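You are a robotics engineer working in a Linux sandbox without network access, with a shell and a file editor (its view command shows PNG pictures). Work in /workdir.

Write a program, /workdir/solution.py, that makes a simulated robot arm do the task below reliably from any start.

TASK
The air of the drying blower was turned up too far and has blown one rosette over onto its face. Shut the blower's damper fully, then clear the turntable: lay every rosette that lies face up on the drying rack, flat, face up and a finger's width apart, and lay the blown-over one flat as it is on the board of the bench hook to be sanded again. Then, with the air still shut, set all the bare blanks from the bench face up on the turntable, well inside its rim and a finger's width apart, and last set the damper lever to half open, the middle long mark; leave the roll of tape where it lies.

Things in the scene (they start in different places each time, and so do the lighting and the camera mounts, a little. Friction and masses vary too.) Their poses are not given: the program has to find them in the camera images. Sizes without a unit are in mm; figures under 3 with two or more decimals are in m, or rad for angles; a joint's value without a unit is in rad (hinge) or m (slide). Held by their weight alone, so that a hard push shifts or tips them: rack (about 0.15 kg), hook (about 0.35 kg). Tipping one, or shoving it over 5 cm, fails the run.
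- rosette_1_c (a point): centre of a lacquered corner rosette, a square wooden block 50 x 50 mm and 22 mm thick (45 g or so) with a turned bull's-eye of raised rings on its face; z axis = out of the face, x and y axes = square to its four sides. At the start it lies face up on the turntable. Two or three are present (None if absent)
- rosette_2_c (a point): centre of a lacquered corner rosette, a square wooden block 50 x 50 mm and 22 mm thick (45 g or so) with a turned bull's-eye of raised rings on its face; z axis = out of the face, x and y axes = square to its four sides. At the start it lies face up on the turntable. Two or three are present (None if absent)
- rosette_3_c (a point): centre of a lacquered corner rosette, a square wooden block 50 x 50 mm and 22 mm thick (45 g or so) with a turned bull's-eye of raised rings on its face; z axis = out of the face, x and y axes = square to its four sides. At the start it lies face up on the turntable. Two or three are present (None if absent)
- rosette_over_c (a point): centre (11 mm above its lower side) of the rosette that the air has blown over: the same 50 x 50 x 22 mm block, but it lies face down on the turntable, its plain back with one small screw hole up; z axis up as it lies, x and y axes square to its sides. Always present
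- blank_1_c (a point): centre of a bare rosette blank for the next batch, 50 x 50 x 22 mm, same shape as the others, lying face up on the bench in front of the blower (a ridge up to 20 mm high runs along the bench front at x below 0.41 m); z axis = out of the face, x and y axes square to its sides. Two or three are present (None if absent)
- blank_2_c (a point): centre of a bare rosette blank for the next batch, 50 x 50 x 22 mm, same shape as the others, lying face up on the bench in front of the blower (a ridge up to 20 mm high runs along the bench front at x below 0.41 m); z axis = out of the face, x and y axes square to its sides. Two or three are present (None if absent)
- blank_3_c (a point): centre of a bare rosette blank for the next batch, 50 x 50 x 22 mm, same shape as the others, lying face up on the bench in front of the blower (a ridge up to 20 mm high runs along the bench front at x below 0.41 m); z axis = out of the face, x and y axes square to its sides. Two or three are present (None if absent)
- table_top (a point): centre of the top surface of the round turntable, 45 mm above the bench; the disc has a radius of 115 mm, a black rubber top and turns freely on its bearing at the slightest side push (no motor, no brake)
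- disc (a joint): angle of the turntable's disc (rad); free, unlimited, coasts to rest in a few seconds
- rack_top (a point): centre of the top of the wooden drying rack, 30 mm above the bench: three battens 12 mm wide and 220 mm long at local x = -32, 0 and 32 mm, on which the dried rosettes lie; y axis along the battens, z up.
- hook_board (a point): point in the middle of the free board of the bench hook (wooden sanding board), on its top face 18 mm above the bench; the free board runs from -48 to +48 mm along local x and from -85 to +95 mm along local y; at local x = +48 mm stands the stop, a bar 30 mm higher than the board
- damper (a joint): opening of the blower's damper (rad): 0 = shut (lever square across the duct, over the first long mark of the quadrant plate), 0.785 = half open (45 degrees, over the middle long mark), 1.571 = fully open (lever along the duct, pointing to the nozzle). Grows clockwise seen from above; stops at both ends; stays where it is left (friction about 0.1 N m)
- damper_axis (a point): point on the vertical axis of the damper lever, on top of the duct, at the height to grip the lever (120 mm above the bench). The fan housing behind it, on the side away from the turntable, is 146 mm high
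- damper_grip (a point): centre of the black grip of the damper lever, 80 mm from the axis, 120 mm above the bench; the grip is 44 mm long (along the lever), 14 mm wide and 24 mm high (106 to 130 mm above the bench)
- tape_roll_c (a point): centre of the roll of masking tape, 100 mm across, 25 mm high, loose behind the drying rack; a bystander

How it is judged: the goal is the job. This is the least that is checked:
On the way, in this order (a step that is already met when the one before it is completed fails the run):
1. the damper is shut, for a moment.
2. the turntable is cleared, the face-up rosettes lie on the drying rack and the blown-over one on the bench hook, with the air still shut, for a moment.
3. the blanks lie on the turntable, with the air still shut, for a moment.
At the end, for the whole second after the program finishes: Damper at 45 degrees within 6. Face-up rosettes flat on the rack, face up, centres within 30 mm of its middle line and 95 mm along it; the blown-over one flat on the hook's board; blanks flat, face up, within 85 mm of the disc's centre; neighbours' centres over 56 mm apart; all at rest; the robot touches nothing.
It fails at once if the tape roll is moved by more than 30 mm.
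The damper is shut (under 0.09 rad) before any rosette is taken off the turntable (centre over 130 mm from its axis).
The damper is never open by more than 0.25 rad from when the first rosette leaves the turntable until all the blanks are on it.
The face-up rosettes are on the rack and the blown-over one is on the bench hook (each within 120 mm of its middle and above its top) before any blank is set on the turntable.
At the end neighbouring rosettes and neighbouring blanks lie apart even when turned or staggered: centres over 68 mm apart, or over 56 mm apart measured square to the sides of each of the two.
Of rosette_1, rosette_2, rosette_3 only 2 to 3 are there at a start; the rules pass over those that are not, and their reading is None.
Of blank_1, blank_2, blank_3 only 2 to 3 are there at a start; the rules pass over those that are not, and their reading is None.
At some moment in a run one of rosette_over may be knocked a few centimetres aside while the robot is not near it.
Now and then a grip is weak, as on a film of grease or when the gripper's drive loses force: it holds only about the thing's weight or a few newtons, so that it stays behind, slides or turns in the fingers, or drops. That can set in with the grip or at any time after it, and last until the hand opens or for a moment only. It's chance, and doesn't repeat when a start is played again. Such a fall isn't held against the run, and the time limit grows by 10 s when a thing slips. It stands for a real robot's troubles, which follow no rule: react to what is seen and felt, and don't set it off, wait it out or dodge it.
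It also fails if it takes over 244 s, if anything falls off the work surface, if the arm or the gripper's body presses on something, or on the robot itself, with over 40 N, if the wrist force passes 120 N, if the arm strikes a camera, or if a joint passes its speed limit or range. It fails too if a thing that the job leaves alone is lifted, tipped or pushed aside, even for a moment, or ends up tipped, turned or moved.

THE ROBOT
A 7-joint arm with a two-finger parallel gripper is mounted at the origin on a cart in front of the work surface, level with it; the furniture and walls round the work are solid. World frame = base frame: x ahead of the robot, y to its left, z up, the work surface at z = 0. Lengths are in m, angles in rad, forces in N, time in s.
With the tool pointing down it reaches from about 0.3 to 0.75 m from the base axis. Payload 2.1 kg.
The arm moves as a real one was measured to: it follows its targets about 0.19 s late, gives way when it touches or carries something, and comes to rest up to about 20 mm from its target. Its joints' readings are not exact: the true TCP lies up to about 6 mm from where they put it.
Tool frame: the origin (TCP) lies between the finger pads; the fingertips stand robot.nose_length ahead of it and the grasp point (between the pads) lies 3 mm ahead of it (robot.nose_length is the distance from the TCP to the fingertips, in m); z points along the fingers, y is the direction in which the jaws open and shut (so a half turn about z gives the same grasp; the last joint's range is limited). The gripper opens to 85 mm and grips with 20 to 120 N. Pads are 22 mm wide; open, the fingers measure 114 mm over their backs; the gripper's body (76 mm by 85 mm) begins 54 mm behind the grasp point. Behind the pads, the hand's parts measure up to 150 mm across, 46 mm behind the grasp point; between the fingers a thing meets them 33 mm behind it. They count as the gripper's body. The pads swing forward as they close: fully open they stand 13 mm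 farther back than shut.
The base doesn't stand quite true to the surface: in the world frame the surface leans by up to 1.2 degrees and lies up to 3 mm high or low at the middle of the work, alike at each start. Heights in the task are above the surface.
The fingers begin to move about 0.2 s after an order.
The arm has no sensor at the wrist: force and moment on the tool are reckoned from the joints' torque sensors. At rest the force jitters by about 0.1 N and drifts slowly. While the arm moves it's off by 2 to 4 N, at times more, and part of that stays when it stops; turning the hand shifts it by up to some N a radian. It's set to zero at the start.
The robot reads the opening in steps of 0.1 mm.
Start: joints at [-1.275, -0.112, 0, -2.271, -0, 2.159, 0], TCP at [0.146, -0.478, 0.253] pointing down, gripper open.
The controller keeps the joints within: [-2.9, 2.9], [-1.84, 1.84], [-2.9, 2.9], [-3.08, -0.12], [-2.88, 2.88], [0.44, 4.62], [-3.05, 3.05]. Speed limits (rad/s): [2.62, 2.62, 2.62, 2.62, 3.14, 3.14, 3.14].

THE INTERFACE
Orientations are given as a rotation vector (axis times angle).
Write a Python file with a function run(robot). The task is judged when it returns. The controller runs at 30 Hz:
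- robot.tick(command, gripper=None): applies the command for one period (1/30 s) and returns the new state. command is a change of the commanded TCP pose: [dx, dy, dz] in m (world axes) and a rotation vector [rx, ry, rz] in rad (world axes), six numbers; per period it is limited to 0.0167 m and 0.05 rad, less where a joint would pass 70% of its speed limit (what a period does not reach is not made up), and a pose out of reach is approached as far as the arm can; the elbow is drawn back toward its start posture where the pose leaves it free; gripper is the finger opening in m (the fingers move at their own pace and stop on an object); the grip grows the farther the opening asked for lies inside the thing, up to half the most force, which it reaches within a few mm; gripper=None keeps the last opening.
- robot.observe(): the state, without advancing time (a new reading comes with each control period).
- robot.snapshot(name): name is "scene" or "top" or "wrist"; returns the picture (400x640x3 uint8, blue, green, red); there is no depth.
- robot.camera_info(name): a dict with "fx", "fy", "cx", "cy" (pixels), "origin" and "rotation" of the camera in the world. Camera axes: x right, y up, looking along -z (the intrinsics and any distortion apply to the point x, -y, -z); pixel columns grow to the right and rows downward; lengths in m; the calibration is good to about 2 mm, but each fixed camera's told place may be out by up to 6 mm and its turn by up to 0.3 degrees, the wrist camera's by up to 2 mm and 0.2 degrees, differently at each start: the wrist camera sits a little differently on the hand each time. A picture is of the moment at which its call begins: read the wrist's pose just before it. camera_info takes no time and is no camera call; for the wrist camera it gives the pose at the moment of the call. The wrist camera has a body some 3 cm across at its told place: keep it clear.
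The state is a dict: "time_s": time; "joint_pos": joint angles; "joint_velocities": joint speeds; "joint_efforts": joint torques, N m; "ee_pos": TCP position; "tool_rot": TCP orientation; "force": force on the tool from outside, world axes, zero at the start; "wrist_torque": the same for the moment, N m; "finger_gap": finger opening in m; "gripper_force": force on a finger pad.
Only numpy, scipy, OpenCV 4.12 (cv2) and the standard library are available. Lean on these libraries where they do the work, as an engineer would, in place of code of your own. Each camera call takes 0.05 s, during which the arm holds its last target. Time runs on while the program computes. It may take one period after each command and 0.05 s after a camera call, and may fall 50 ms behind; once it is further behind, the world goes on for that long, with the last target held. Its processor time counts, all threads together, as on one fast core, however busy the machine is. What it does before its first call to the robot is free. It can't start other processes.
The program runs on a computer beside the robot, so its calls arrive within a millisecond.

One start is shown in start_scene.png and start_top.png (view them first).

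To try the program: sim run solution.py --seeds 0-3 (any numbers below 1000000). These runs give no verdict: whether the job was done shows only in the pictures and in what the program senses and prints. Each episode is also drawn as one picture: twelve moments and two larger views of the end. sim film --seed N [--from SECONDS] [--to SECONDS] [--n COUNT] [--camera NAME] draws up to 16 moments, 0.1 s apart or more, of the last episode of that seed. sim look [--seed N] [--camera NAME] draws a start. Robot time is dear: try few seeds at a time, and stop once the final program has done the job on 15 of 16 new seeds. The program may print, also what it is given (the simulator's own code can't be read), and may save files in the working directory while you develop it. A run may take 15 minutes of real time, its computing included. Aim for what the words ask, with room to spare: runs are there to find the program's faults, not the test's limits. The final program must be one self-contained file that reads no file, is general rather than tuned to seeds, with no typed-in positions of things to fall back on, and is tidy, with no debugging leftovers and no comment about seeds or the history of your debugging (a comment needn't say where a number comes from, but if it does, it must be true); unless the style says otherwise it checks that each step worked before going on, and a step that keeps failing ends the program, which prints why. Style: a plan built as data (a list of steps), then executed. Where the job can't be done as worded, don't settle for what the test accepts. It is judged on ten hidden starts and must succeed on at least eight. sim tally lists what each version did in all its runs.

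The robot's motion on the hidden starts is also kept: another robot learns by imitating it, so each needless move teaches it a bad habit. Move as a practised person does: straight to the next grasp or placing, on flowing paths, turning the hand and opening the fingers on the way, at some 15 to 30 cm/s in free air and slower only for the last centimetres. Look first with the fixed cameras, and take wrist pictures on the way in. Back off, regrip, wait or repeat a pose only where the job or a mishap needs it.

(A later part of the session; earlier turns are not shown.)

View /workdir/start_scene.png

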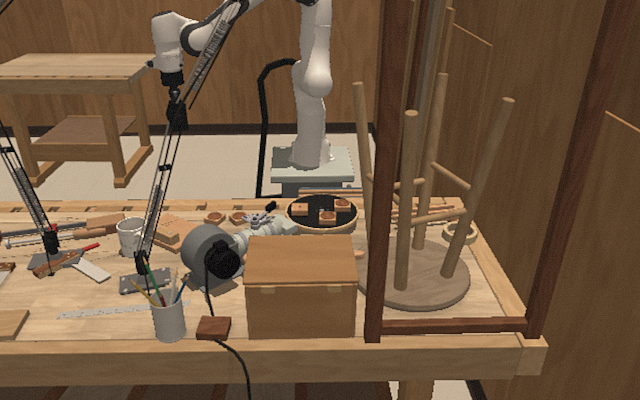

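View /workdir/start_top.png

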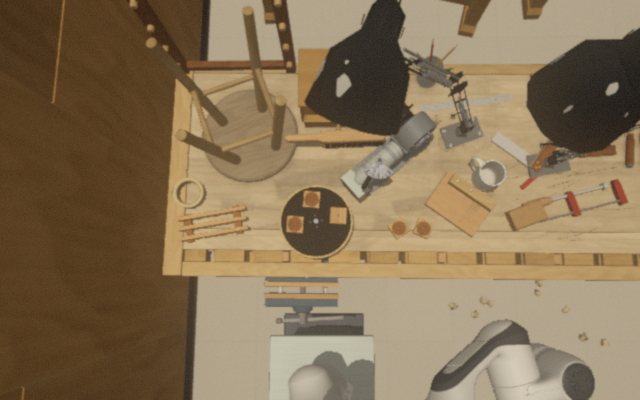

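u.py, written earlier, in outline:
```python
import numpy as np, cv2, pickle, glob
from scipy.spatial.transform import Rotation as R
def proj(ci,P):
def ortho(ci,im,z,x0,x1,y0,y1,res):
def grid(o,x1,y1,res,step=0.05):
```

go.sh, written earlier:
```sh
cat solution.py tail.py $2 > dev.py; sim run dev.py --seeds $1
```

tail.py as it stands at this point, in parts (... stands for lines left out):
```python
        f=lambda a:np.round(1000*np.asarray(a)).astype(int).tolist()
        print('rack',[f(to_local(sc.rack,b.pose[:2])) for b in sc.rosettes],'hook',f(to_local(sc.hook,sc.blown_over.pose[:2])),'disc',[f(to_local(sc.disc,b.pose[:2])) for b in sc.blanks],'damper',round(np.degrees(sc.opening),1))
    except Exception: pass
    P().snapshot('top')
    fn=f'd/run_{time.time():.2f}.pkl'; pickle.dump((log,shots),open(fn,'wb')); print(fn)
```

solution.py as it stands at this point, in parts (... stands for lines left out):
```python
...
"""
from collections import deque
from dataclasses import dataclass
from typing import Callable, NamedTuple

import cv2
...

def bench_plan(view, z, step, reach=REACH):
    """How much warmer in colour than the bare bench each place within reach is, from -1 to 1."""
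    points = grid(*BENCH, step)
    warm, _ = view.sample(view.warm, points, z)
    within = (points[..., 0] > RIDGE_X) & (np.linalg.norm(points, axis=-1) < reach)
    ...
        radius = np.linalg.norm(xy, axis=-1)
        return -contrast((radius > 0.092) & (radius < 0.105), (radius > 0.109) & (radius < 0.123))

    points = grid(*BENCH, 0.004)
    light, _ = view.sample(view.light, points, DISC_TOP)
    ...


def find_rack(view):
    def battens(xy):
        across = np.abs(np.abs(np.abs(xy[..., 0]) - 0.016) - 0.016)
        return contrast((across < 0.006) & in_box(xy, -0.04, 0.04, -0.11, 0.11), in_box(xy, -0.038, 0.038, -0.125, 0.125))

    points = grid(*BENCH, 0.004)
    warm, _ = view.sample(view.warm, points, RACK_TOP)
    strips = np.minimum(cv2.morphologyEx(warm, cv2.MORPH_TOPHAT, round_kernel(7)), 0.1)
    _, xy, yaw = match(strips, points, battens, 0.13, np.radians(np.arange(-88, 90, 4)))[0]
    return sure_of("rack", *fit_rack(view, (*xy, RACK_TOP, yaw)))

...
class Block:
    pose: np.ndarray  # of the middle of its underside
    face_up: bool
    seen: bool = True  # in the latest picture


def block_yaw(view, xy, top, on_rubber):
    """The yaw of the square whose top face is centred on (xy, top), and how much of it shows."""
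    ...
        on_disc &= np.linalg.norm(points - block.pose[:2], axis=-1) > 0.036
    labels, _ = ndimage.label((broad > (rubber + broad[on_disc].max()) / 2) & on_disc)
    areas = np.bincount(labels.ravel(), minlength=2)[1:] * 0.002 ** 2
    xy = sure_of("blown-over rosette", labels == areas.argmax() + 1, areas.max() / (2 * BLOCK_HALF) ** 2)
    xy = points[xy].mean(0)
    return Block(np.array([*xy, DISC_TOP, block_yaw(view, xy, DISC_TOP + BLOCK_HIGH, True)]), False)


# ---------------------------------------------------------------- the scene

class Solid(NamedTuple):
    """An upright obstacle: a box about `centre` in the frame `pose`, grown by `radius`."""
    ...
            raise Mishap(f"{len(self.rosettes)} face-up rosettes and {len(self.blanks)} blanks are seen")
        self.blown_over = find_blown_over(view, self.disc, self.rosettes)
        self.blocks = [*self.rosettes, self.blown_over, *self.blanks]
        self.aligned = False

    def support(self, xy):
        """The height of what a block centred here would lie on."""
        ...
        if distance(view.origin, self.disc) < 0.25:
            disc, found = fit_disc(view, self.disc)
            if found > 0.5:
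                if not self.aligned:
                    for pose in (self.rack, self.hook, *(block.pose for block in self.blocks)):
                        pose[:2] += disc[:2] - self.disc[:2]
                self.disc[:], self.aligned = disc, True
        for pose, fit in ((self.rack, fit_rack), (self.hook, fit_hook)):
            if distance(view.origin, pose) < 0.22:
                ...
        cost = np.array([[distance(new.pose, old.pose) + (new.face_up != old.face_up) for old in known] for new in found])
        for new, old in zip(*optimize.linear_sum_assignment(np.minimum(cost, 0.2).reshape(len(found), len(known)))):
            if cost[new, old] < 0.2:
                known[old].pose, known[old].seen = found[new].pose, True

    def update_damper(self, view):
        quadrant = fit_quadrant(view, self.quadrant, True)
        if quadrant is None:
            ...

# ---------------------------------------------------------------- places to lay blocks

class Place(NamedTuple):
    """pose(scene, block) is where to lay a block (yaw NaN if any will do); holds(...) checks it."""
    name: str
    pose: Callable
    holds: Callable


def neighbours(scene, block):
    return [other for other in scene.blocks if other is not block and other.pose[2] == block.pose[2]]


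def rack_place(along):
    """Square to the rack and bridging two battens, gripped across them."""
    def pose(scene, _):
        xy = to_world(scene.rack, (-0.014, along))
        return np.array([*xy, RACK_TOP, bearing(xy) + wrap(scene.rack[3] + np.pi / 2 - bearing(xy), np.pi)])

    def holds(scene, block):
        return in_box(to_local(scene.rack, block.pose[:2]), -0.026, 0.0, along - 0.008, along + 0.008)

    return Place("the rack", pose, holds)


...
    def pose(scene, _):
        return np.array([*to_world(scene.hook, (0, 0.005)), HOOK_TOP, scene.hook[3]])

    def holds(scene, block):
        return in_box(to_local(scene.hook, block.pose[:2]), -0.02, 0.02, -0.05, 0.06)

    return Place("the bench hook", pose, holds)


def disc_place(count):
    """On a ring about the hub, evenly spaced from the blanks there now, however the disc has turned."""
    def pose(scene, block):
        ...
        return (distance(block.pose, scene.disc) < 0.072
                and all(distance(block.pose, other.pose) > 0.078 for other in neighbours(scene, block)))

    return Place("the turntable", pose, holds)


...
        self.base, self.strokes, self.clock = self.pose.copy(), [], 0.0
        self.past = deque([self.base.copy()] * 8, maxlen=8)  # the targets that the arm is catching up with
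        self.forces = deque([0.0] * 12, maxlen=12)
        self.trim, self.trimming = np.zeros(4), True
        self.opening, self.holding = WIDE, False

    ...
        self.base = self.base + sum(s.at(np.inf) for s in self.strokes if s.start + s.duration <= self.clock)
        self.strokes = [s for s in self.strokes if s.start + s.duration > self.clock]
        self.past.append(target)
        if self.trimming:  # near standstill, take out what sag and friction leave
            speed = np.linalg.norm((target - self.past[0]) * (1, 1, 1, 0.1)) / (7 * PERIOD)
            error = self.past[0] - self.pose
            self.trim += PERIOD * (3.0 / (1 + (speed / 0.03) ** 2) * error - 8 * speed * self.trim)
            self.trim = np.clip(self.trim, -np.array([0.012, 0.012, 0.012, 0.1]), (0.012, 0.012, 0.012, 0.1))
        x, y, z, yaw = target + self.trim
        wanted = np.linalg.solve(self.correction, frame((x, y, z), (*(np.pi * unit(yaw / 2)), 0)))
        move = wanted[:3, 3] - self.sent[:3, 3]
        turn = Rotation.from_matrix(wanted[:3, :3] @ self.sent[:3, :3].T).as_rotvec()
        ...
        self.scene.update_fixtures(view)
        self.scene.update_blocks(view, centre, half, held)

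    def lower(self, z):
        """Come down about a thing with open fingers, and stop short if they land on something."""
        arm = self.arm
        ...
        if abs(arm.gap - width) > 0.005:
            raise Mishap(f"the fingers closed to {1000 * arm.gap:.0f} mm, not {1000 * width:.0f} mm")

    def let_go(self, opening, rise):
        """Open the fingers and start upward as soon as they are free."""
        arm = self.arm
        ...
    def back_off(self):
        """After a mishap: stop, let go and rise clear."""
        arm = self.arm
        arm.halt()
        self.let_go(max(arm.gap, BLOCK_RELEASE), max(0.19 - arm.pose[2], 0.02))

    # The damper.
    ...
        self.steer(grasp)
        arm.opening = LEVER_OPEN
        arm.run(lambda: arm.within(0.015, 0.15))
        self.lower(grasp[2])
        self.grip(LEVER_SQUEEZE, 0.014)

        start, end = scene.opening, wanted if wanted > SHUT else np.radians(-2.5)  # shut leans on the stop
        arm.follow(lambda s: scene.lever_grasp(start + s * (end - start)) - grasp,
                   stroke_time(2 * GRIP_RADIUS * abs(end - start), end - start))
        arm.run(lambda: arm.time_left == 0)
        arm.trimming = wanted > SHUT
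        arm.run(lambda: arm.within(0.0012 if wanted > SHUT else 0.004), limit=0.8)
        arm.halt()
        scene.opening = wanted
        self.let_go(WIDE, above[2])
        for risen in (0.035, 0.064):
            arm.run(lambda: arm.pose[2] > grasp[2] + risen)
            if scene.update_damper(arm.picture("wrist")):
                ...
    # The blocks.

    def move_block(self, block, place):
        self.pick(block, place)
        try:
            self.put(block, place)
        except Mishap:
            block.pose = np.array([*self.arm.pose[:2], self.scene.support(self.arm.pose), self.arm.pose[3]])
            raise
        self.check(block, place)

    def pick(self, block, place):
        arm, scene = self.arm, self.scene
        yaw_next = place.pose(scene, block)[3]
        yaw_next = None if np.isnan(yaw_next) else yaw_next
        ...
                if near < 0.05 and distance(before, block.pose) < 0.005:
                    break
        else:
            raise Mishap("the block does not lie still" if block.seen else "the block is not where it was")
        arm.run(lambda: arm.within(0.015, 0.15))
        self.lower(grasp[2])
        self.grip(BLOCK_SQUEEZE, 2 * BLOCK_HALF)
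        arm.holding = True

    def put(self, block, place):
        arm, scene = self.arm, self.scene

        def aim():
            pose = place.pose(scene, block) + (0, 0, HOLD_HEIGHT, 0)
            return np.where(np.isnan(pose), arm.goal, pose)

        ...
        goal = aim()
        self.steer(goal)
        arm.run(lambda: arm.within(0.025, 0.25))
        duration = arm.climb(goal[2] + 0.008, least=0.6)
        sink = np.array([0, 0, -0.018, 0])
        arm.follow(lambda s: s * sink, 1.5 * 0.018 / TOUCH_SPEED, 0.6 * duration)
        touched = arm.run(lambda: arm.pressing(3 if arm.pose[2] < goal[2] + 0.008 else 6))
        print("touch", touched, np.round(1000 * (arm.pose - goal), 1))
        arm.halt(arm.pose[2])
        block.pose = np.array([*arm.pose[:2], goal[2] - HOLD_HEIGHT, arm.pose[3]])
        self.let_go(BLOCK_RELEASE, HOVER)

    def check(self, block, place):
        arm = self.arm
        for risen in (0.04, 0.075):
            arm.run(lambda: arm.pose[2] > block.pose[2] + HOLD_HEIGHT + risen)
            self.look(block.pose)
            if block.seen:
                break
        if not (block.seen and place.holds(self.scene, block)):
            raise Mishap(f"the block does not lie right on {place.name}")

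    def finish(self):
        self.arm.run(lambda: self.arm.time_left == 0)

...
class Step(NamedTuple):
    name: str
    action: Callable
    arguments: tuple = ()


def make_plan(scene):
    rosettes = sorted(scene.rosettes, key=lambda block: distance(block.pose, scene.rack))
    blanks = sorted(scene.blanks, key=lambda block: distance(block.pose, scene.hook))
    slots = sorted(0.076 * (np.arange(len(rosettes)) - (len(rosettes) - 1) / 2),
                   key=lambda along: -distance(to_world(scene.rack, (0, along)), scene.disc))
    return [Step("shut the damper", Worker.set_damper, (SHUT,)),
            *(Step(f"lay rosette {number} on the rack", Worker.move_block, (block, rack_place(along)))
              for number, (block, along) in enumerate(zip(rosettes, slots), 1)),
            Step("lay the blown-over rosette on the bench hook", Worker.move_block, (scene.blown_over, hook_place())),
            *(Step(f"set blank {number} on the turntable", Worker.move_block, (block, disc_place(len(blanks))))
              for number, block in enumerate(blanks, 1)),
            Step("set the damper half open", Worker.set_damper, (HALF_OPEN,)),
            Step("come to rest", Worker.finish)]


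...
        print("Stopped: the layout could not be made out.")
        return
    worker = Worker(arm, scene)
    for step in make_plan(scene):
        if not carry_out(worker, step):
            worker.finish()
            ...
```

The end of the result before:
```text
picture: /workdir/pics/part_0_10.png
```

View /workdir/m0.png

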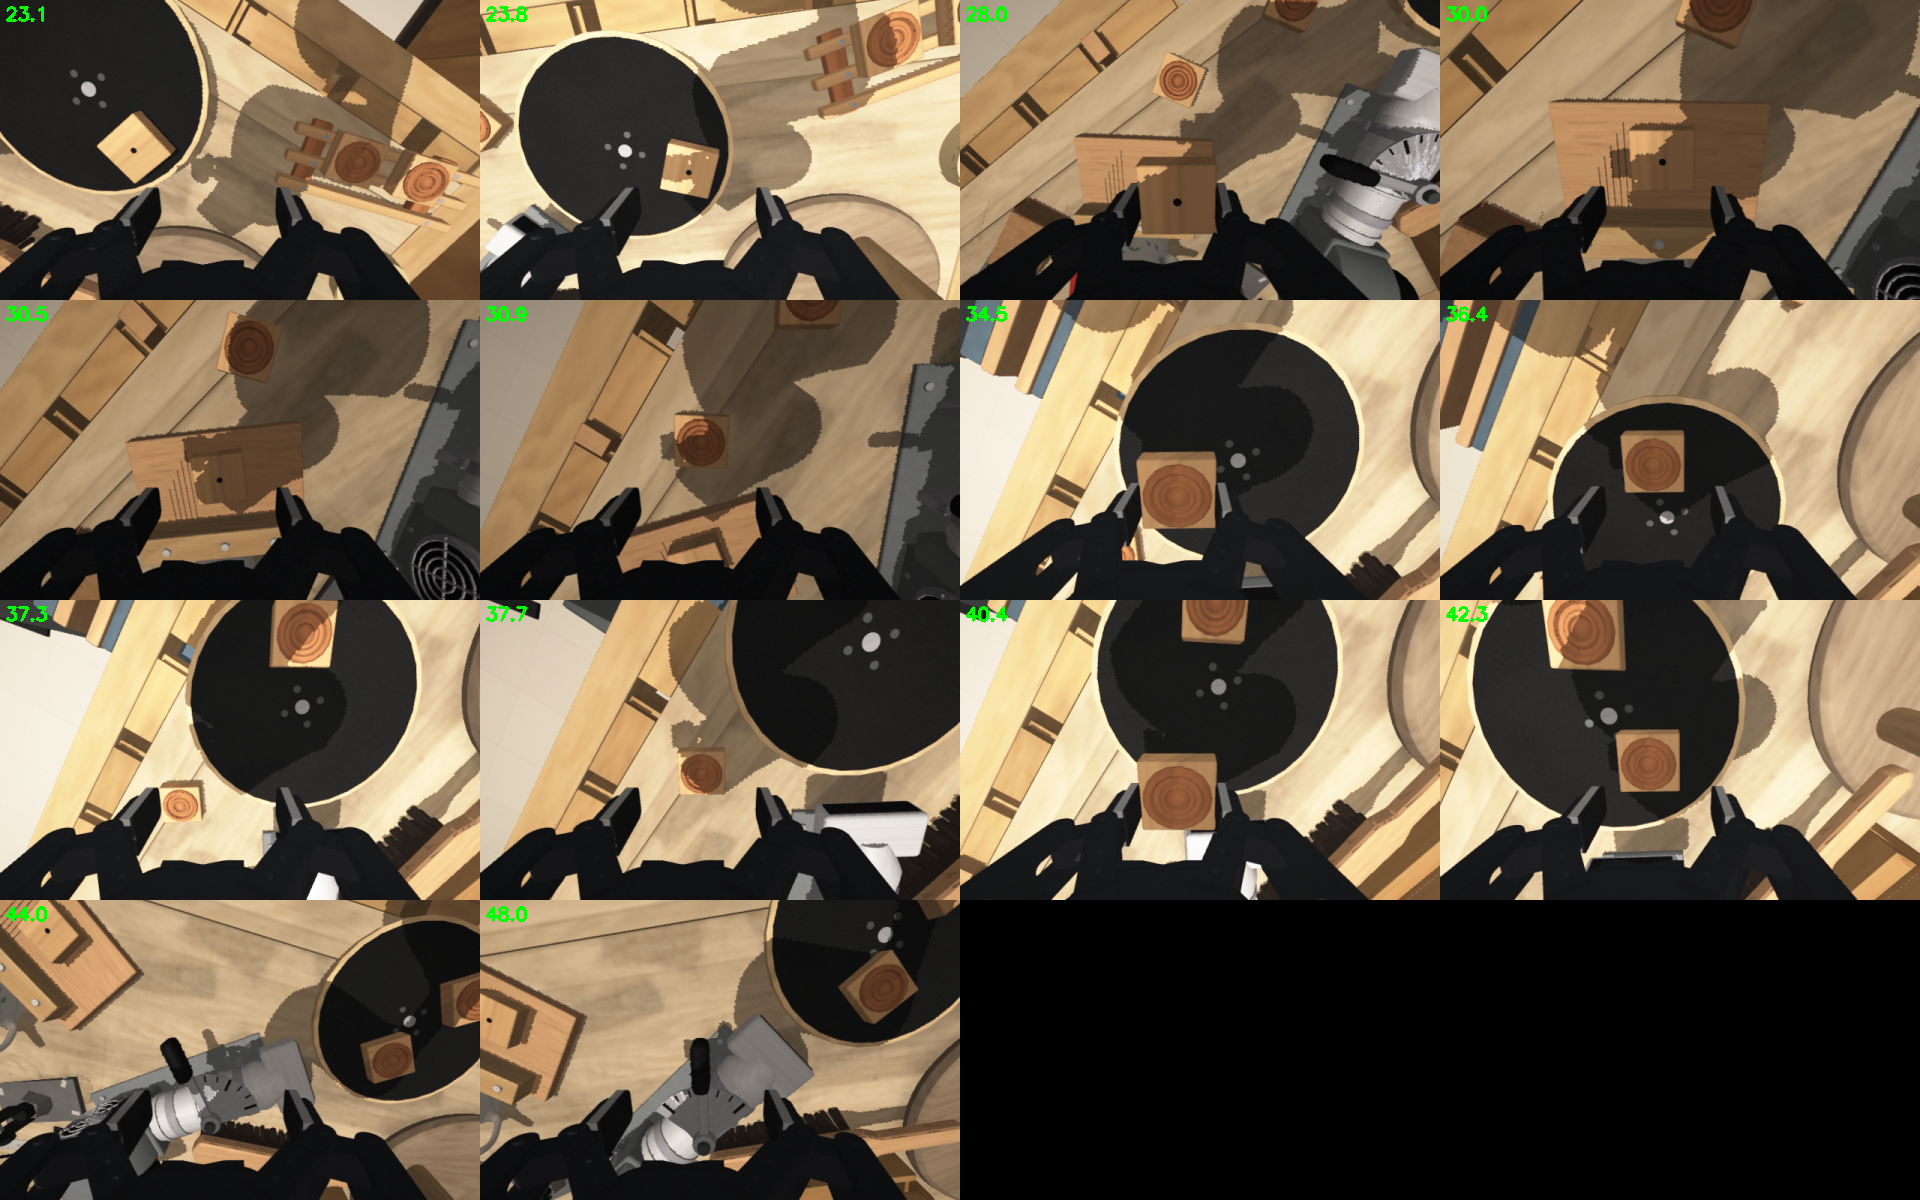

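View /workdir/pics/part_0_10.png

```bash
cd /workdir; python3 -c "
from u import *
log,sh=pickle.load(open('d/run_1799224354.56.pkl','rb'))
x=sh[-1];print(x[1]['time_s'])
w=[x for x in sh if x[0]=='wrist']
cv2.imwrite('m.png',np.hstack([ortho(x[2],x[3],.03,.4,.68,-.58,-.25,.0006) for x in (w[-2],w[-1],sh[-1])]))"
```

View /workdir/m.png

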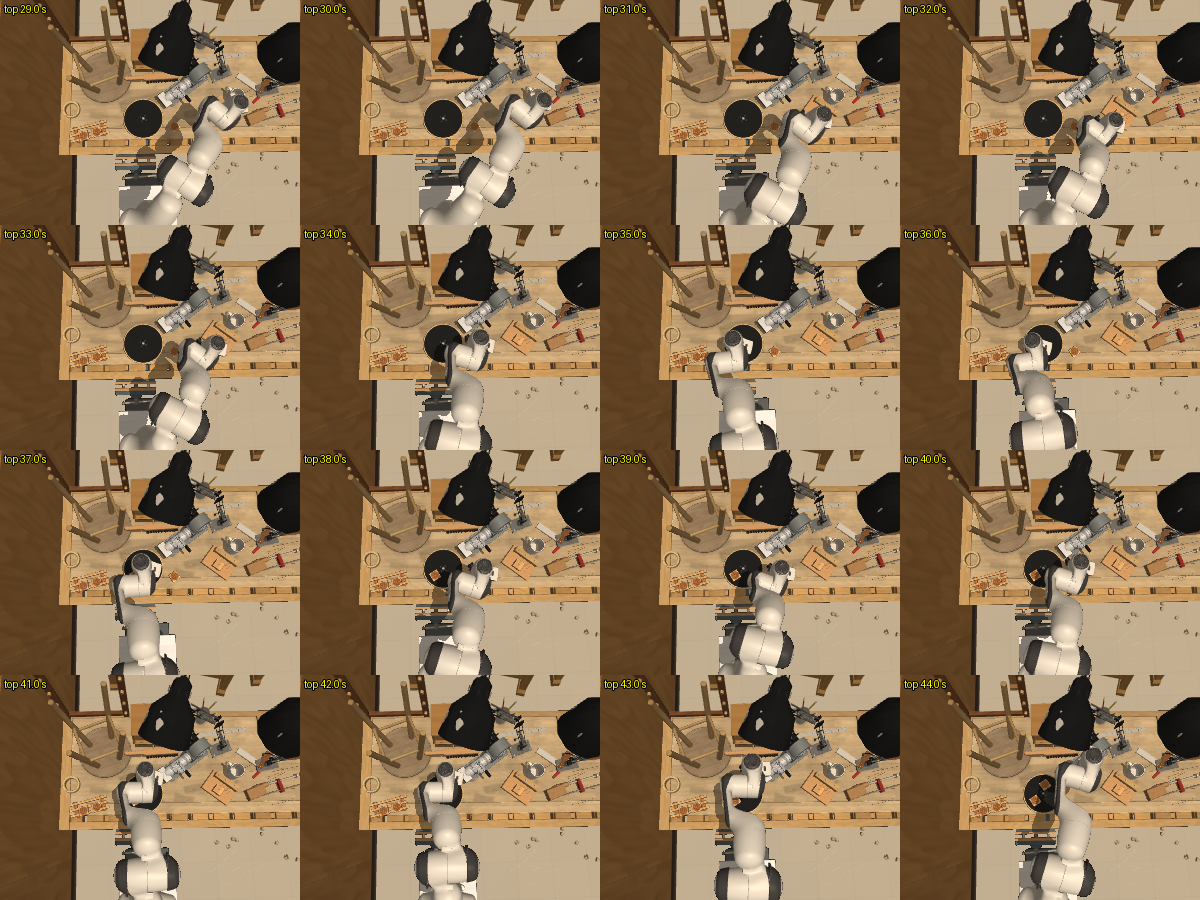

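```text
48.05
```

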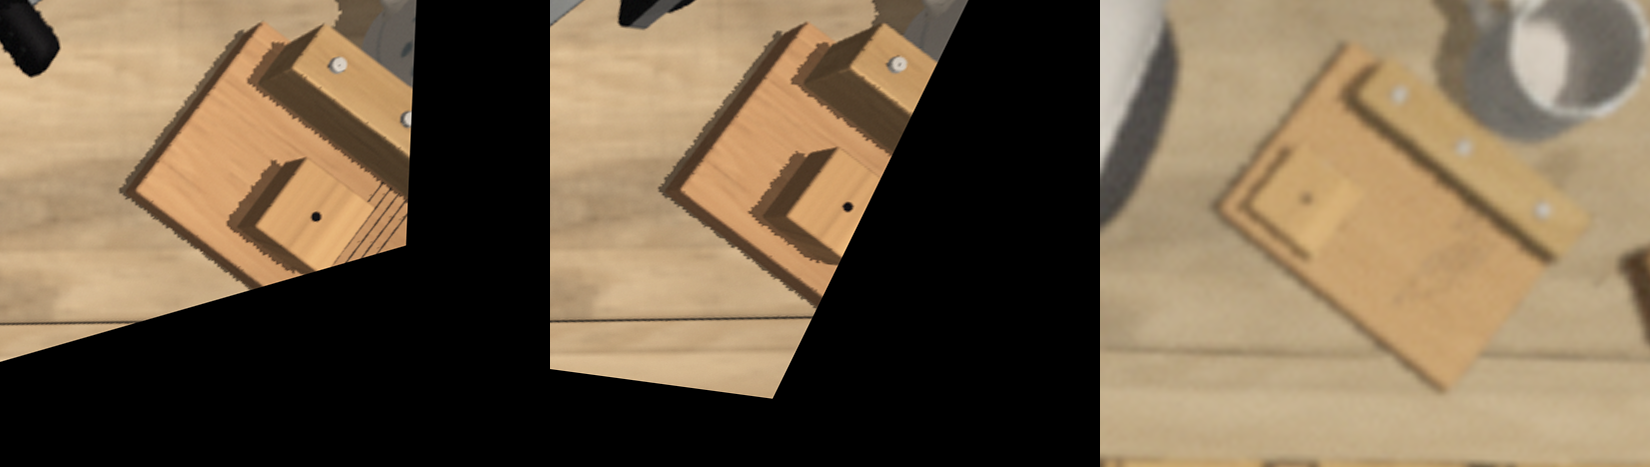

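```bash
cd /workdir; cat > ed.py <<'E'
s=open('solution.py').read()
def rep(a,b):
    global s
    assert s.count(a)==1,(s.count(a),a)
    s=s.replace(a,b)
def cut(a,b,new):
    global s
    i=s.index(a); j=s.index(b,i) if b else len(s)
    s=s[:i]+new+s[j:]
def save(): open('solution.py','w').write(s)
E
python3 - <<'E'
from ed import *
import ed
cut('    def battens(xy):','    points = grid(*BENCH','''    def slats(xy):
        x, y = np.abs(xy[..., 0]), np.abs(xy[..., 1])
        battens = ((x < 0.006) | (np.abs(x - 0.032) < 0.006)) & (y < 0.11)
        cross_pieces = (x < 0.038) & (np.abs(y - 0.08) < 0.01)
        return contrast(battens | cross_pieces, (x < 0.038) & (y < 0.125))

''')
rep('''round_kernel(7)), 0.1)
    _, xy, yaw = match(strips, points, battens,''','''round_kernel(9)), 0.2)
    _, xy, yaw = match(strips, points, slats,''')
rep('''    xy = sure_of("blown-over rosette", labels == areas.argmax() + 1, areas.max() / (2 * BLOCK_HALF) ** 2)
    xy = points[xy].mean(0)
''','''    xy = points[sure_of("blown-over rosette", labels == areas.argmax() + 1, areas.max() / (2 * BLOCK_HALF) ** 2)].mean(0)
''')
rep('''# ---------------------------------------------------------------- the scene
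''','''def find_hole_on_hook(view, hook):
    """Where the top picture shows a screw hole over the hook's board, or None."""
    points = to_world(hook, grid((0, 0.005), (0.048, 0.09), 0.0015))
    z = HOOK_TOP + BLOCK_HIGH
    around = [view.sample(view.light, points + 0.008 * unit(k * np.pi / 6), z)[0] for k in range(12)]
    dot = np.min(around, 0) - view.sample(view.light, points, z)[0]
    print("hole", dot.max(), to_local(hook, points.reshape(-1, 2)[dot.argmax()]))
    return points.reshape(-1, 2)[dot.argmax()] if dot.max() > 0.06 else None


# ---------------------------------------------------------------- the scene
''')
rep('''    seen: bool = True  # in the latest picture
''','''    seen: bool = True  # in the latest picture
    lost: bool = False  # its pose is only a guess
''')
rep("known[old].pose, known[old].seen = found[new].pose, True","known[old].pose, known[old].seen, known[old].lost = found[new].pose, True, False")
rep('''        self.aligned = False
''','''        self.top_error = None  # what the wrist camera adds to the top camera's positions
''')
rep('''                if not self.aligned:
                    for pose in (self.rack, self.hook, *(block.pose for block in self.blocks)):
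                        pose[:2] += disc[:2] - self.disc[:2]
                self.disc[:], self.aligned = disc, True''','''                if self.top_error is None:
                    self.top_error = disc[:2] - self.disc[:2]
                    for pose in (self.rack, self.hook, *(block.pose for block in self.blocks)):
                        pose[:2] += self.top_error
                self.disc[:] = disc''')
rep('''    def update_damper(''','''    def update_hook_from_top(self, view):
        """Follow the blown-over rosette, which may get knocked after it has been laid down."""
        hook, _ = fit_hook(view, self.hook)
        hole = find_hole_on_hook(view, hook)
        self.blown_over.lost = hole is None
        if hole is not None:
            self.blown_over.pose[:2] = to_world(self.hook, to_local(hook, hole))

    def update_damper(''')
rep('''        if self.trimming:  # near standstill, take out what sag and friction leave
            speed = np.linalg.norm((target - self.past[0]) * (1, 1, 1, 0.1)) / (7 * PERIOD)
            error = self.past[0] - self.pose
            self.trim += PERIOD * (3.0 / (1 + (speed / 0.03) ** 2) * error - 8 * speed * self.trim)
            self.trim = np.clip(self.trim, -np.array([0.012, 0.012, 0.012, 0.1]), (0.012, 0.012, 0.012, 0.1))
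        x, y, z, yaw = target + self.trim
''','''        if self.trimming:  # take out what sag and friction leave, in the directions that are nearly still
            vx, vy, vz, spin = np.abs(target - self.past[0]) / (7 * PERIOD)
            speed = np.array([np.hypot(vx, vy), np.hypot(vx, vy), vz, 0.1 * spin])
            error = (self.past[0] - self.pose) / (1 + (speed / 0.05) ** 2)
            self.drift = np.clip(self.drift + PERIOD * (2.5 * error - 8 * speed * self.drift), -MOST_TRIM, MOST_TRIM)
            self.trim += 0.4 * (self.drift + 0.6 * error - self.trim)
        x, y, z, yaw = target + self.trim
''')
rep("self.trim, self.trimming = np.zeros(4), True","self.drift, self.trim, self.trimming = np.zeros(4), np.zeros(4), True")
rep("TRIES = 4\n","MOST_TRIM = np.array([0.012, 0.012, 0.012, 0.1])\nTRIES = 4\n")
cut('    def lower(self','    def let_go','''    def take_hold(self, z, opening, width):
        """Come down about a thing and close on it; stop short if the fingers land on something."""
        arm = self.arm
        arm.climb(z, least=0.75)
        arm.run(lambda: arm.pressing(7) or (arm.time_left == 0 and arm.pose[2] < z + 0.008 and arm.within(0.004)))
        if arm.pose[2] > z + 0.009:
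            raise Mishap("the fingers landed on something")
        arm.opening = opening
        arm.run(lambda: arm.gap < width + 0.008, limit=1.0)
        arm.trimming = False
        firm = arm.run(lambda: arm.state["gripper_force"] > 15 and arm.gap < width + 0.004, limit=0.5)
        arm.trimming = True
        print("grip", np.round(1000 * (arm.pose - arm.goal), 1))
        if not firm or arm.gap < width - 0.005:
            raise Mishap(f"the fingers closed to {1000 * arm.gap:.0f} mm with {arm.state['gripper_force']:.0f} N")

''')
rep('''        self.lower(grasp[2])
        self.grip(LEVER_SQUEEZE, 0.014)''','''        self.take_hold(grasp[2], LEVER_SQUEEZE, 0.014)''')
rep('''        self.lower(grasp[2])
        self.grip(BLOCK_SQUEEZE, 2 * BLOCK_HALF)
        arm.holding = True
''','''        self.take_hold(grasp[2], BLOCK_SQUEEZE, 2 * BLOCK_HALF)
        arm.holding = True
        return arm.pose[2] - block.pose[2]
''')
rep('''        arm.run(lambda: arm.within(0.0012 if wanted > SHUT else 0.004), limit=0.8)''','''        arm.run(lambda: arm.within(0.001), limit=0.5 if wanted > SHUT else 0.15)''')
rep("for risen in (0.035, 0.064):","for risen in (0.025, 0.064):")
rep('''        self.pick(block, place)
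        try:
            self.put(block, place)
        except Mishap:
''','''        if block.lost:
            self.search(block)
            if place.holds(self.scene, block):
                return
        hold_height = self.pick(block, place)
        try:
            self.put(block, place, hold_height)
        except Mishap:
            block.lost = True
''')
rep('''    def pick(self, block, place):
''','''    def search(self, block):
        """Look for a lost block from above where it should be, then from higher up and farther on."""
        arm = self.arm
        for height, ahead in ((0.16, 0.0), (0.24, 0.09), (0.24, -0.05)):
            self.set_off(np.array([*(block.pose[:2] + ahead * unit(arm.goal[3])), height, arm.goal[3]]))
            arm.opening = WIDE
            arm.run(lambda: arm.time_left == 0 and arm.within(0.02))
            self.look(block.pose, height)
            if block.seen:
                return
        raise Mishap("the block is nowhere to be seen lying the right way up")

    def pick(self, block, place):
        """Grip a block; returns how far below the TCP its underside is."""
''')
rep('''            raise Mishap("the block does not lie still" if''','''            block.lost = not block.seen
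            raise Mishap("the block does not lie still" if''')
rep("def put(self, block, place):","def put(self, block, place, hold_height):")
rep("place.pose(scene, block) + (0, 0, HOLD_HEIGHT, 0)","place.pose(scene, block) + (0, 0, hold_height, 0)")
rep("goal[2] - HOLD_HEIGHT, arm","place.pose(scene, block)[2], arm")
rep('''        duration = arm.climb(goal[2] + 0.008, least=0.6)
        sink = np.array([0, 0, -0.018, 0])
        arm.follow(lambda s: s * sink, 1.5 * 0.018 / TOUCH_SPEED, 0.6 * duration)
''','''        duration = arm.climb(goal[2] + 0.009, least=0.6)
        arm.climb(goal[2] - 0.009, 0.7 * duration, 1.5 * 0.018 / TOUCH_SPEED)
''')
rep("for risen in (0.04, 0.075):","for risen in (0.012, 0.065):")
rep('''        if not (block.seen and place.holds(self.scene, block)):''','''        block.lost = not block.seen
        if not place.holds(self.scene, block):''')
cut('    def finish(self)','# ------','''    def inspect_hook(self):
        self.scene.update_hook_from_top(self.arm.picture("top"))

    def come_to_rest(self):
        self.arm.run(lambda: self.arm.time_left == 0 and abs(self.arm.pose[2] - self.arm.goal[2]) < 0.004)


''')
cut('class Place(NamedTuple)','def rack_place','''class Place(NamedTuple):
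    """Where to lay a block: pose(scene, block), with a yaw of NaN if any will do, and its bounds."""
    name: str
    height: float
    pose: Callable
    within_bounds: Callable

    def holds(self, scene, block):
        return not block.lost and block.pose[2] == self.height and self.within_bounds(scene, block)


''')
ed.s=ed.s.replace("    def holds(scene, block):","    def within_bounds(scene, block):")
rep('"the rack", pose, holds','"the rack", RACK_TOP, pose, within_bounds')
rep('"the bench hook", pose, holds','"the bench hook", HOOK_TOP, pose, within_bounds')
rep('"the turntable", pose, holds','"the turntable", DISC_TOP, pose, within_bounds')
rep("place.pose(scene, block)[2], arm","place.height, arm")
cut('def disc_place','# ------','''def disc_place(count, radius=0.056):
    """On a ring about the hub, evenly spaced from the blanks there now, however the disc has turned."""
    def others(scene, block):
        return [other.pose[:2] for other in scene.blanks if other is not block and other.pose[2] == DISC_TOP]

    def pose(scene, block):
        ring = scene.disc[:2] + radius * unit(np.radians(np.arange(0, 360, 3)))
        room = np.full(len(ring), 2 * radius * np.sin(np.pi / count))
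        for xy in others(scene, block):
            room = np.minimum(room, np.linalg.norm(ring - xy, axis=1))
        from_blower = np.linalg.norm(ring - scene.quadrant[:2], axis=1)
        return np.array([*ring[np.argmax(room + 0.05 * from_blower)], DISC_TOP, np.nan])

    def within_bounds(scene, block):
        return (distance(block.pose, scene.disc) < 0.072
                and all(distance(block.pose, xy) > 0.078 for xy in others(scene, block)))

    return Place("the turntable", DISC_TOP, pose, within_bounds)


''')
rep('''    arguments: tuple = ()
''','''    arguments: tuple = ()

    def undone(self, scene):
        """Whether the block that this step laid down has since been seen out of its place."""
        if self.action is not Worker.move_block:
            return False
        block, place = self.arguments
        return not place.holds(scene, block)
''')
rep('''            Step("set the damper half open", Worker.set_damper, (HALF_OPEN,)),
            Step("come to rest", Worker.finish)]''','''            Step("inspect the bench hook", Worker.inspect_hook),
            Step("set the damper half open", Worker.set_damper, (HALF_OPEN,)),
            Step("come to rest", Worker.come_to_rest),
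            Step("inspect the bench hook", Worker.inspect_hook)]''')
cut('    for step in make_plan(scene):',None,'''    plan = make_plan(scene)
    for index, step in enumerate(plan):
        mending = (earlier for earlier in plan[:index] if earlier.undone(scene))
        for task in chain([step], mending):
            if not carry_out(worker, task):
                worker.come_to_rest()
                print(f"Stopped: could not {task.name} in {TRIES} tries.")
                return
    worker.come_to_rest()
''')
rep("from typing","from itertools import chain\nfrom typing")
rep("max(0.19 - arm.pose[2], 0.02)","max(0.16 - arm.pose[2], 0.05 * (not carrying))")
rep('''        arm.halt()
        self.let_go(max(''','''        carrying = arm.holding
        arm.halt()
        self.let_go(max(''')
save()
E
python3 t1.py | awk '{printf "%s %s %s %s|", $1,$5,$12,$13}'
python3 - <<'E'
s=open('/workdir/tail.py').read()
s=s.replace("    P().snapshot('top')\n","""    for k in range(2):
        for _ in range(30): robot.tick(np.zeros(6))
        v=ref['a'].picture('top'); sc.update_hook_from_top(v)
""")
open('/workdir/tail.py','w').write(s)
E
sh go.sh 0,4,15,20
```

View /workdir/m0.png

```text
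00 0.66 3 2|01 0.7 3 2|02 0.66 3 2|03 0.65 3 3|04 0.65 3 3|05 0.68 3 2|06 0.65 3 2|07 0.71 3 3|08 0.68 3 3|09 0.59 2 3|10 0.69 2 2|11 0.56 3 2|12 0.7 2 3|13 0.68 3 3|14 0.63 2 3|15 0.73 2 2|16 0.69 2 3|17 0.76 2 3|18 0.68 3 3|19 0.68 3 3|20 0.68 3 2|21 0.71 3 3|22 0.64 3 3|23 0.7 2 2|24 0.63 2 3|25 0.51 2 2|26 0.69 2 3|27 0.68 3 2|28 0.64 3 3|29 0.71 2 2|30 0.7 2 3|31 0.68 3 3|32 0.63 2 3|33 0.68 2 3|34 0.67 3 2|35 0.67 2 3|36 0.65 2 2|37 0.68 3 3|38 0.62 2 2|39 0.64 3 3|seed 0: ran (59.57 s, 0.55 s of it while the program computed)
  peaks (forces smoothed over 0.04 s; joint_speed as a share of its limit): {'wrist_N': 10.96, 'joint_speed': 0.44}
  printed:
    quadrant 0.6718892
    grip [ 1.1 -0.9 -3.2 -1.3]
    quadrant 0.46331054
    damper -1.7499999999999998
      7.2 s  done: shut the damper
    grip [ 1.  -1.1 -0.6  0.3]
    touch True [0.6 0.5 1.5 6.3]
     14.0 s  done: lay rosette 1 on the rack
    grip [ 2.9  0.   0.1 -1.3]
    touch True [-0.6  0.7  0.6  1.6]
     21.4 s  done: lay rosette 2 on the rack
    grip [ 3.9  0.9 -1.3  3.5]
    touch True [-0.4  0.5  0.5 -2. ]
     28.3 s  done: lay rosette 3 on the rack
    grip [ 2.9  0.2  0.6 -4.7]
    touch True [ 1.1  0.2  2.7 -3.3]
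     35.9 s  done: lay the blown-over rosette on the bench hook
    grip [ 2.8 -1.4  0.8 -3.3]
    touch True [ 0.9  0.4 -1.6  1. ]
     43.3 s  done: set blank 1 on the turntable
    grip [ 4.2 -0.5 -1.1  4.6]
    touch True [ 0.4  0.3 -1.1 -0.6]
     49.7 s  done: set blank 2 on the turntable
    hole 0.11720371 [ 0.0195 -0.01  ]
     49.8 s  done: inspect the bench hook
    quadrant 0.6716594
    grip [ 1.6 -0.7 -1.5  3.2]
    quadrant 0.7256624
    damper 46.00000000000001
     55.8 s  done: set the damper half open
     56.1 s  done: come to rest
    hole 0.111466885 [ 0.0195 -0.01  ]
     56.1 s  done: inspect the bench hook
    rack [[-14, 0], [-14, -74], [-13, 77]] hook [20, -10] disc [[-30, 46], [29, -47]] damper 46.0
    hole 0.109909534 [ 0.0195 -0.01  ]
    hole 0.10492182 [ 0.0195 -0.01  ]
    d/run_1799224720.45.pkl
seed 4: ran (74.4 s, 0.3 s of it while the program computed)
  peaks (forces smoothed over 0.04 s; joint_speed as a share of its limit): {'wrist_N': 16.98, 'joint_speed': 0.46}
  printed:
    quadrant 0.717993
    grip [ 1.5 -1.4 -3.1  0.9]
    quadrant 0.5063469
    damper -0.5000000000000001
      6.6 s  done: shut the damper
    grip [ 0.9  1.5 -0.9  1.5]
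    touch True [-1.   0.6  1.1  1.3]
     14.0 s  done: lay rosette 1 on the rack
    grip [ 3.6  0.9 -0.2 -5.9]
    touch True [ 0.  -0.9  1.9  0.8]
     23.8 s  done: lay rosette 2 on the rack
    grip [ 3.3  0.6 -0.8  0.9]
    touch True [-0.4  0.5  0.4  4.8]
     30.8 s  done: lay rosette 3 on the rack
    grip [ 2.3  1.  -0.5 -2.6]
    touch True [-2.7  1.9  2.2  7.3]
     39.1 s  done: lay the blown-over rosette on the bench hook
    grip [ 2.7 -2.8  0.6  4.5]
    touch True [-3.   0.8 -1.  -1.5]
     47.2 s  done: set blank 1 on the turntable
    grip [ 4.  -1.2 -1.2  3. ]
    touch True [ 1.2 -0.2 -0.4 -0.2]
     53.4 s  done: set blank 2 on the turntable
    grip [ 3.  -0.9 -0.9  0.2]
    touch True [ 0.4  0.7 -0.7  0.6]
     58.8 s  done: set blank 3 on the turntable
    hole 0.112381935 [-0.006  0.005]
     58.9 s  done: inspect the bench hook
    quadrant 0.5927034
    grip [ 2.7  0.5 -0.8 -0.5]
    quadrant 0.6534004
    damper 44.74999999999999
     63.8 s  done: set the damper half open
     64.0 s  done: come to rest
    hole 0.10460949 [ 0.0435 -0.0235]
     64.0 s  done: inspect the bench hook
    grip [ 2.6 -1.1  2.8  8.9]
    touch True [-5.3  4.7  0.3 -0.4]
     70.6 s  done: lay the blown-over rosette on the bench hook
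    rack [[-13, 74], [-14, -79], [-13, 0]] hook [-3, 7] disc [[-18, -54], [-37, 44], [55, 11]] damper 44.7
    hole 0.0605011 [-0.048   0.0905]
    hole 0.06302595 [-0.048  0.089]
    d/run_1799224761.82.pkl
seed 15: ran (14.85 s, 0.48 s of it while the program computed)
  peaks (forces smoothed over 0.04 s; joint_speed as a share of its limit): {'wrist_N': 10.09, 'joint_speed': 0.41}
  printed:
    quadrant 0.3183847
    grip [ 1.8 -0.2 -2.7  3.9]
    quadrant 0.2381594
    quadrant 0.5500574
      7.2 s  shut the damper: the wrist camera does not show how the damper stands
    quadrant 0.5893244
    quadrant 0.59411204
    quadrant 0.5968682
      7.4 s  shut the damper: the wrist camera does not show the damper's marks and grip
    quadrant 0.5901194
    quadrant 0.59477645
    grip [ 0.5  1.8 -1.4 -1.2]
    quadrant 0.24123399
    quadrant 0.5629617
     10.2 s  shut the damper: the wrist camera does not show how the damper stands
    quadrant 0.5848607
    quadrant 0.5999243
    quadrant 0.58342147
     10.8 s  shut the damper: the wrist camera does not show the damper's marks and grip
    Stopped: could not shut the damper in 4 tries.
    rack [[-89, -341], [0, -324]] hook [-278, 398] disc [[-49, -275], [-41, -198]] damper 0.0
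    hole 0.0943408 [0.0435 0.071 ]
    hole 0.080892086 [0.0435 0.071 ]
    d/run_1799224653.74.pkl
seed 20: ran (57.3 s, 0.32 s of it while the program computed)
  peaks (forces smoothed over 0.04 s; joint_speed as a share of its limit): {'wrist_N': 26.1, 'joint_speed': 0.47}
  printed:
    quadrant 0.52844894
    grip [ 1.1 -1.1 -3.2  0.2]
    quadrant 0.42888415
    damper -1.5
      6.8 s  done: shut the damper
    grip [2.8 0.  0.3 6.1]
    touch True [-1.2  0.2  1.5  2.7]
     13.7 s  done: lay rosette 1 on the rack
    grip [ 3.9  0.9 -1.1  2.1]
    touch True [-1.5 -0.6  2.   0.6]
     20.7 s  done: lay rosette 2 on the rack
    grip [ 3.9  0.8 -0.8  3.8]
    touch True [-0.2  0.4  0.7  0.7]
     27.4 s  done: lay rosette 3 on the rack
    grip [ 3.6  1.3 -0.5 -1.9]
    touch True [-3.2  2.8  3.2  5.2]
     35.3 s  done: lay the blown-over rosette on the bench hook
    grip [ 2.4 -2.3  0.6 -2.5]
    touch True [ 0.2  0.6 -0.8  0.4]
     41.6 s  done: set blank 1 on the turntable
    grip [ 3.9 -0.6 -1.3  1.6]
    touch True [ 0.  -0.3 -0.4 -2.2]
     47.1 s  done: set blank 2 on the turntable
    hole 0.09495878 [-2.88782274e-18  8.00000038e-03]
     47.1 s  done: inspect the bench hook
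    quadrant 0.5710194
    grip [ 1.6 -0.5 -1.6  2.7]
    quadrant 0.6574774
    damper 46.00000000000001
     53.6 s  done: set the damper half open
     53.9 s  done: come to rest
    hole 0.09144211 [-5.34704781e-18  8.00000038e-03]
     53.9 s  done: inspect the bench hook
    rack [[-13, 76], [-14, -77], [-14, 0]] hook [0, 8] disc [[15, -54], [-33, 48]] damper 46.0
    hole 0.089475155 [1.74167791e-17 8.00000038e-03]
    hole 0.086242676 [-5.84046037e-18  8.00000038e-03]
    d/run_1799224698.50.pkl
seed 0 drawn, picture: /workdir/pics/film_10_0.png
seed 4 drawn, picture: /workdir/pics/film_10_4.png
seed 15 drawn, picture: /workdir/pics/film_10_15.png
seed 20 drawn, picture: /workdir/pics/film_10_20.png
4 run
```

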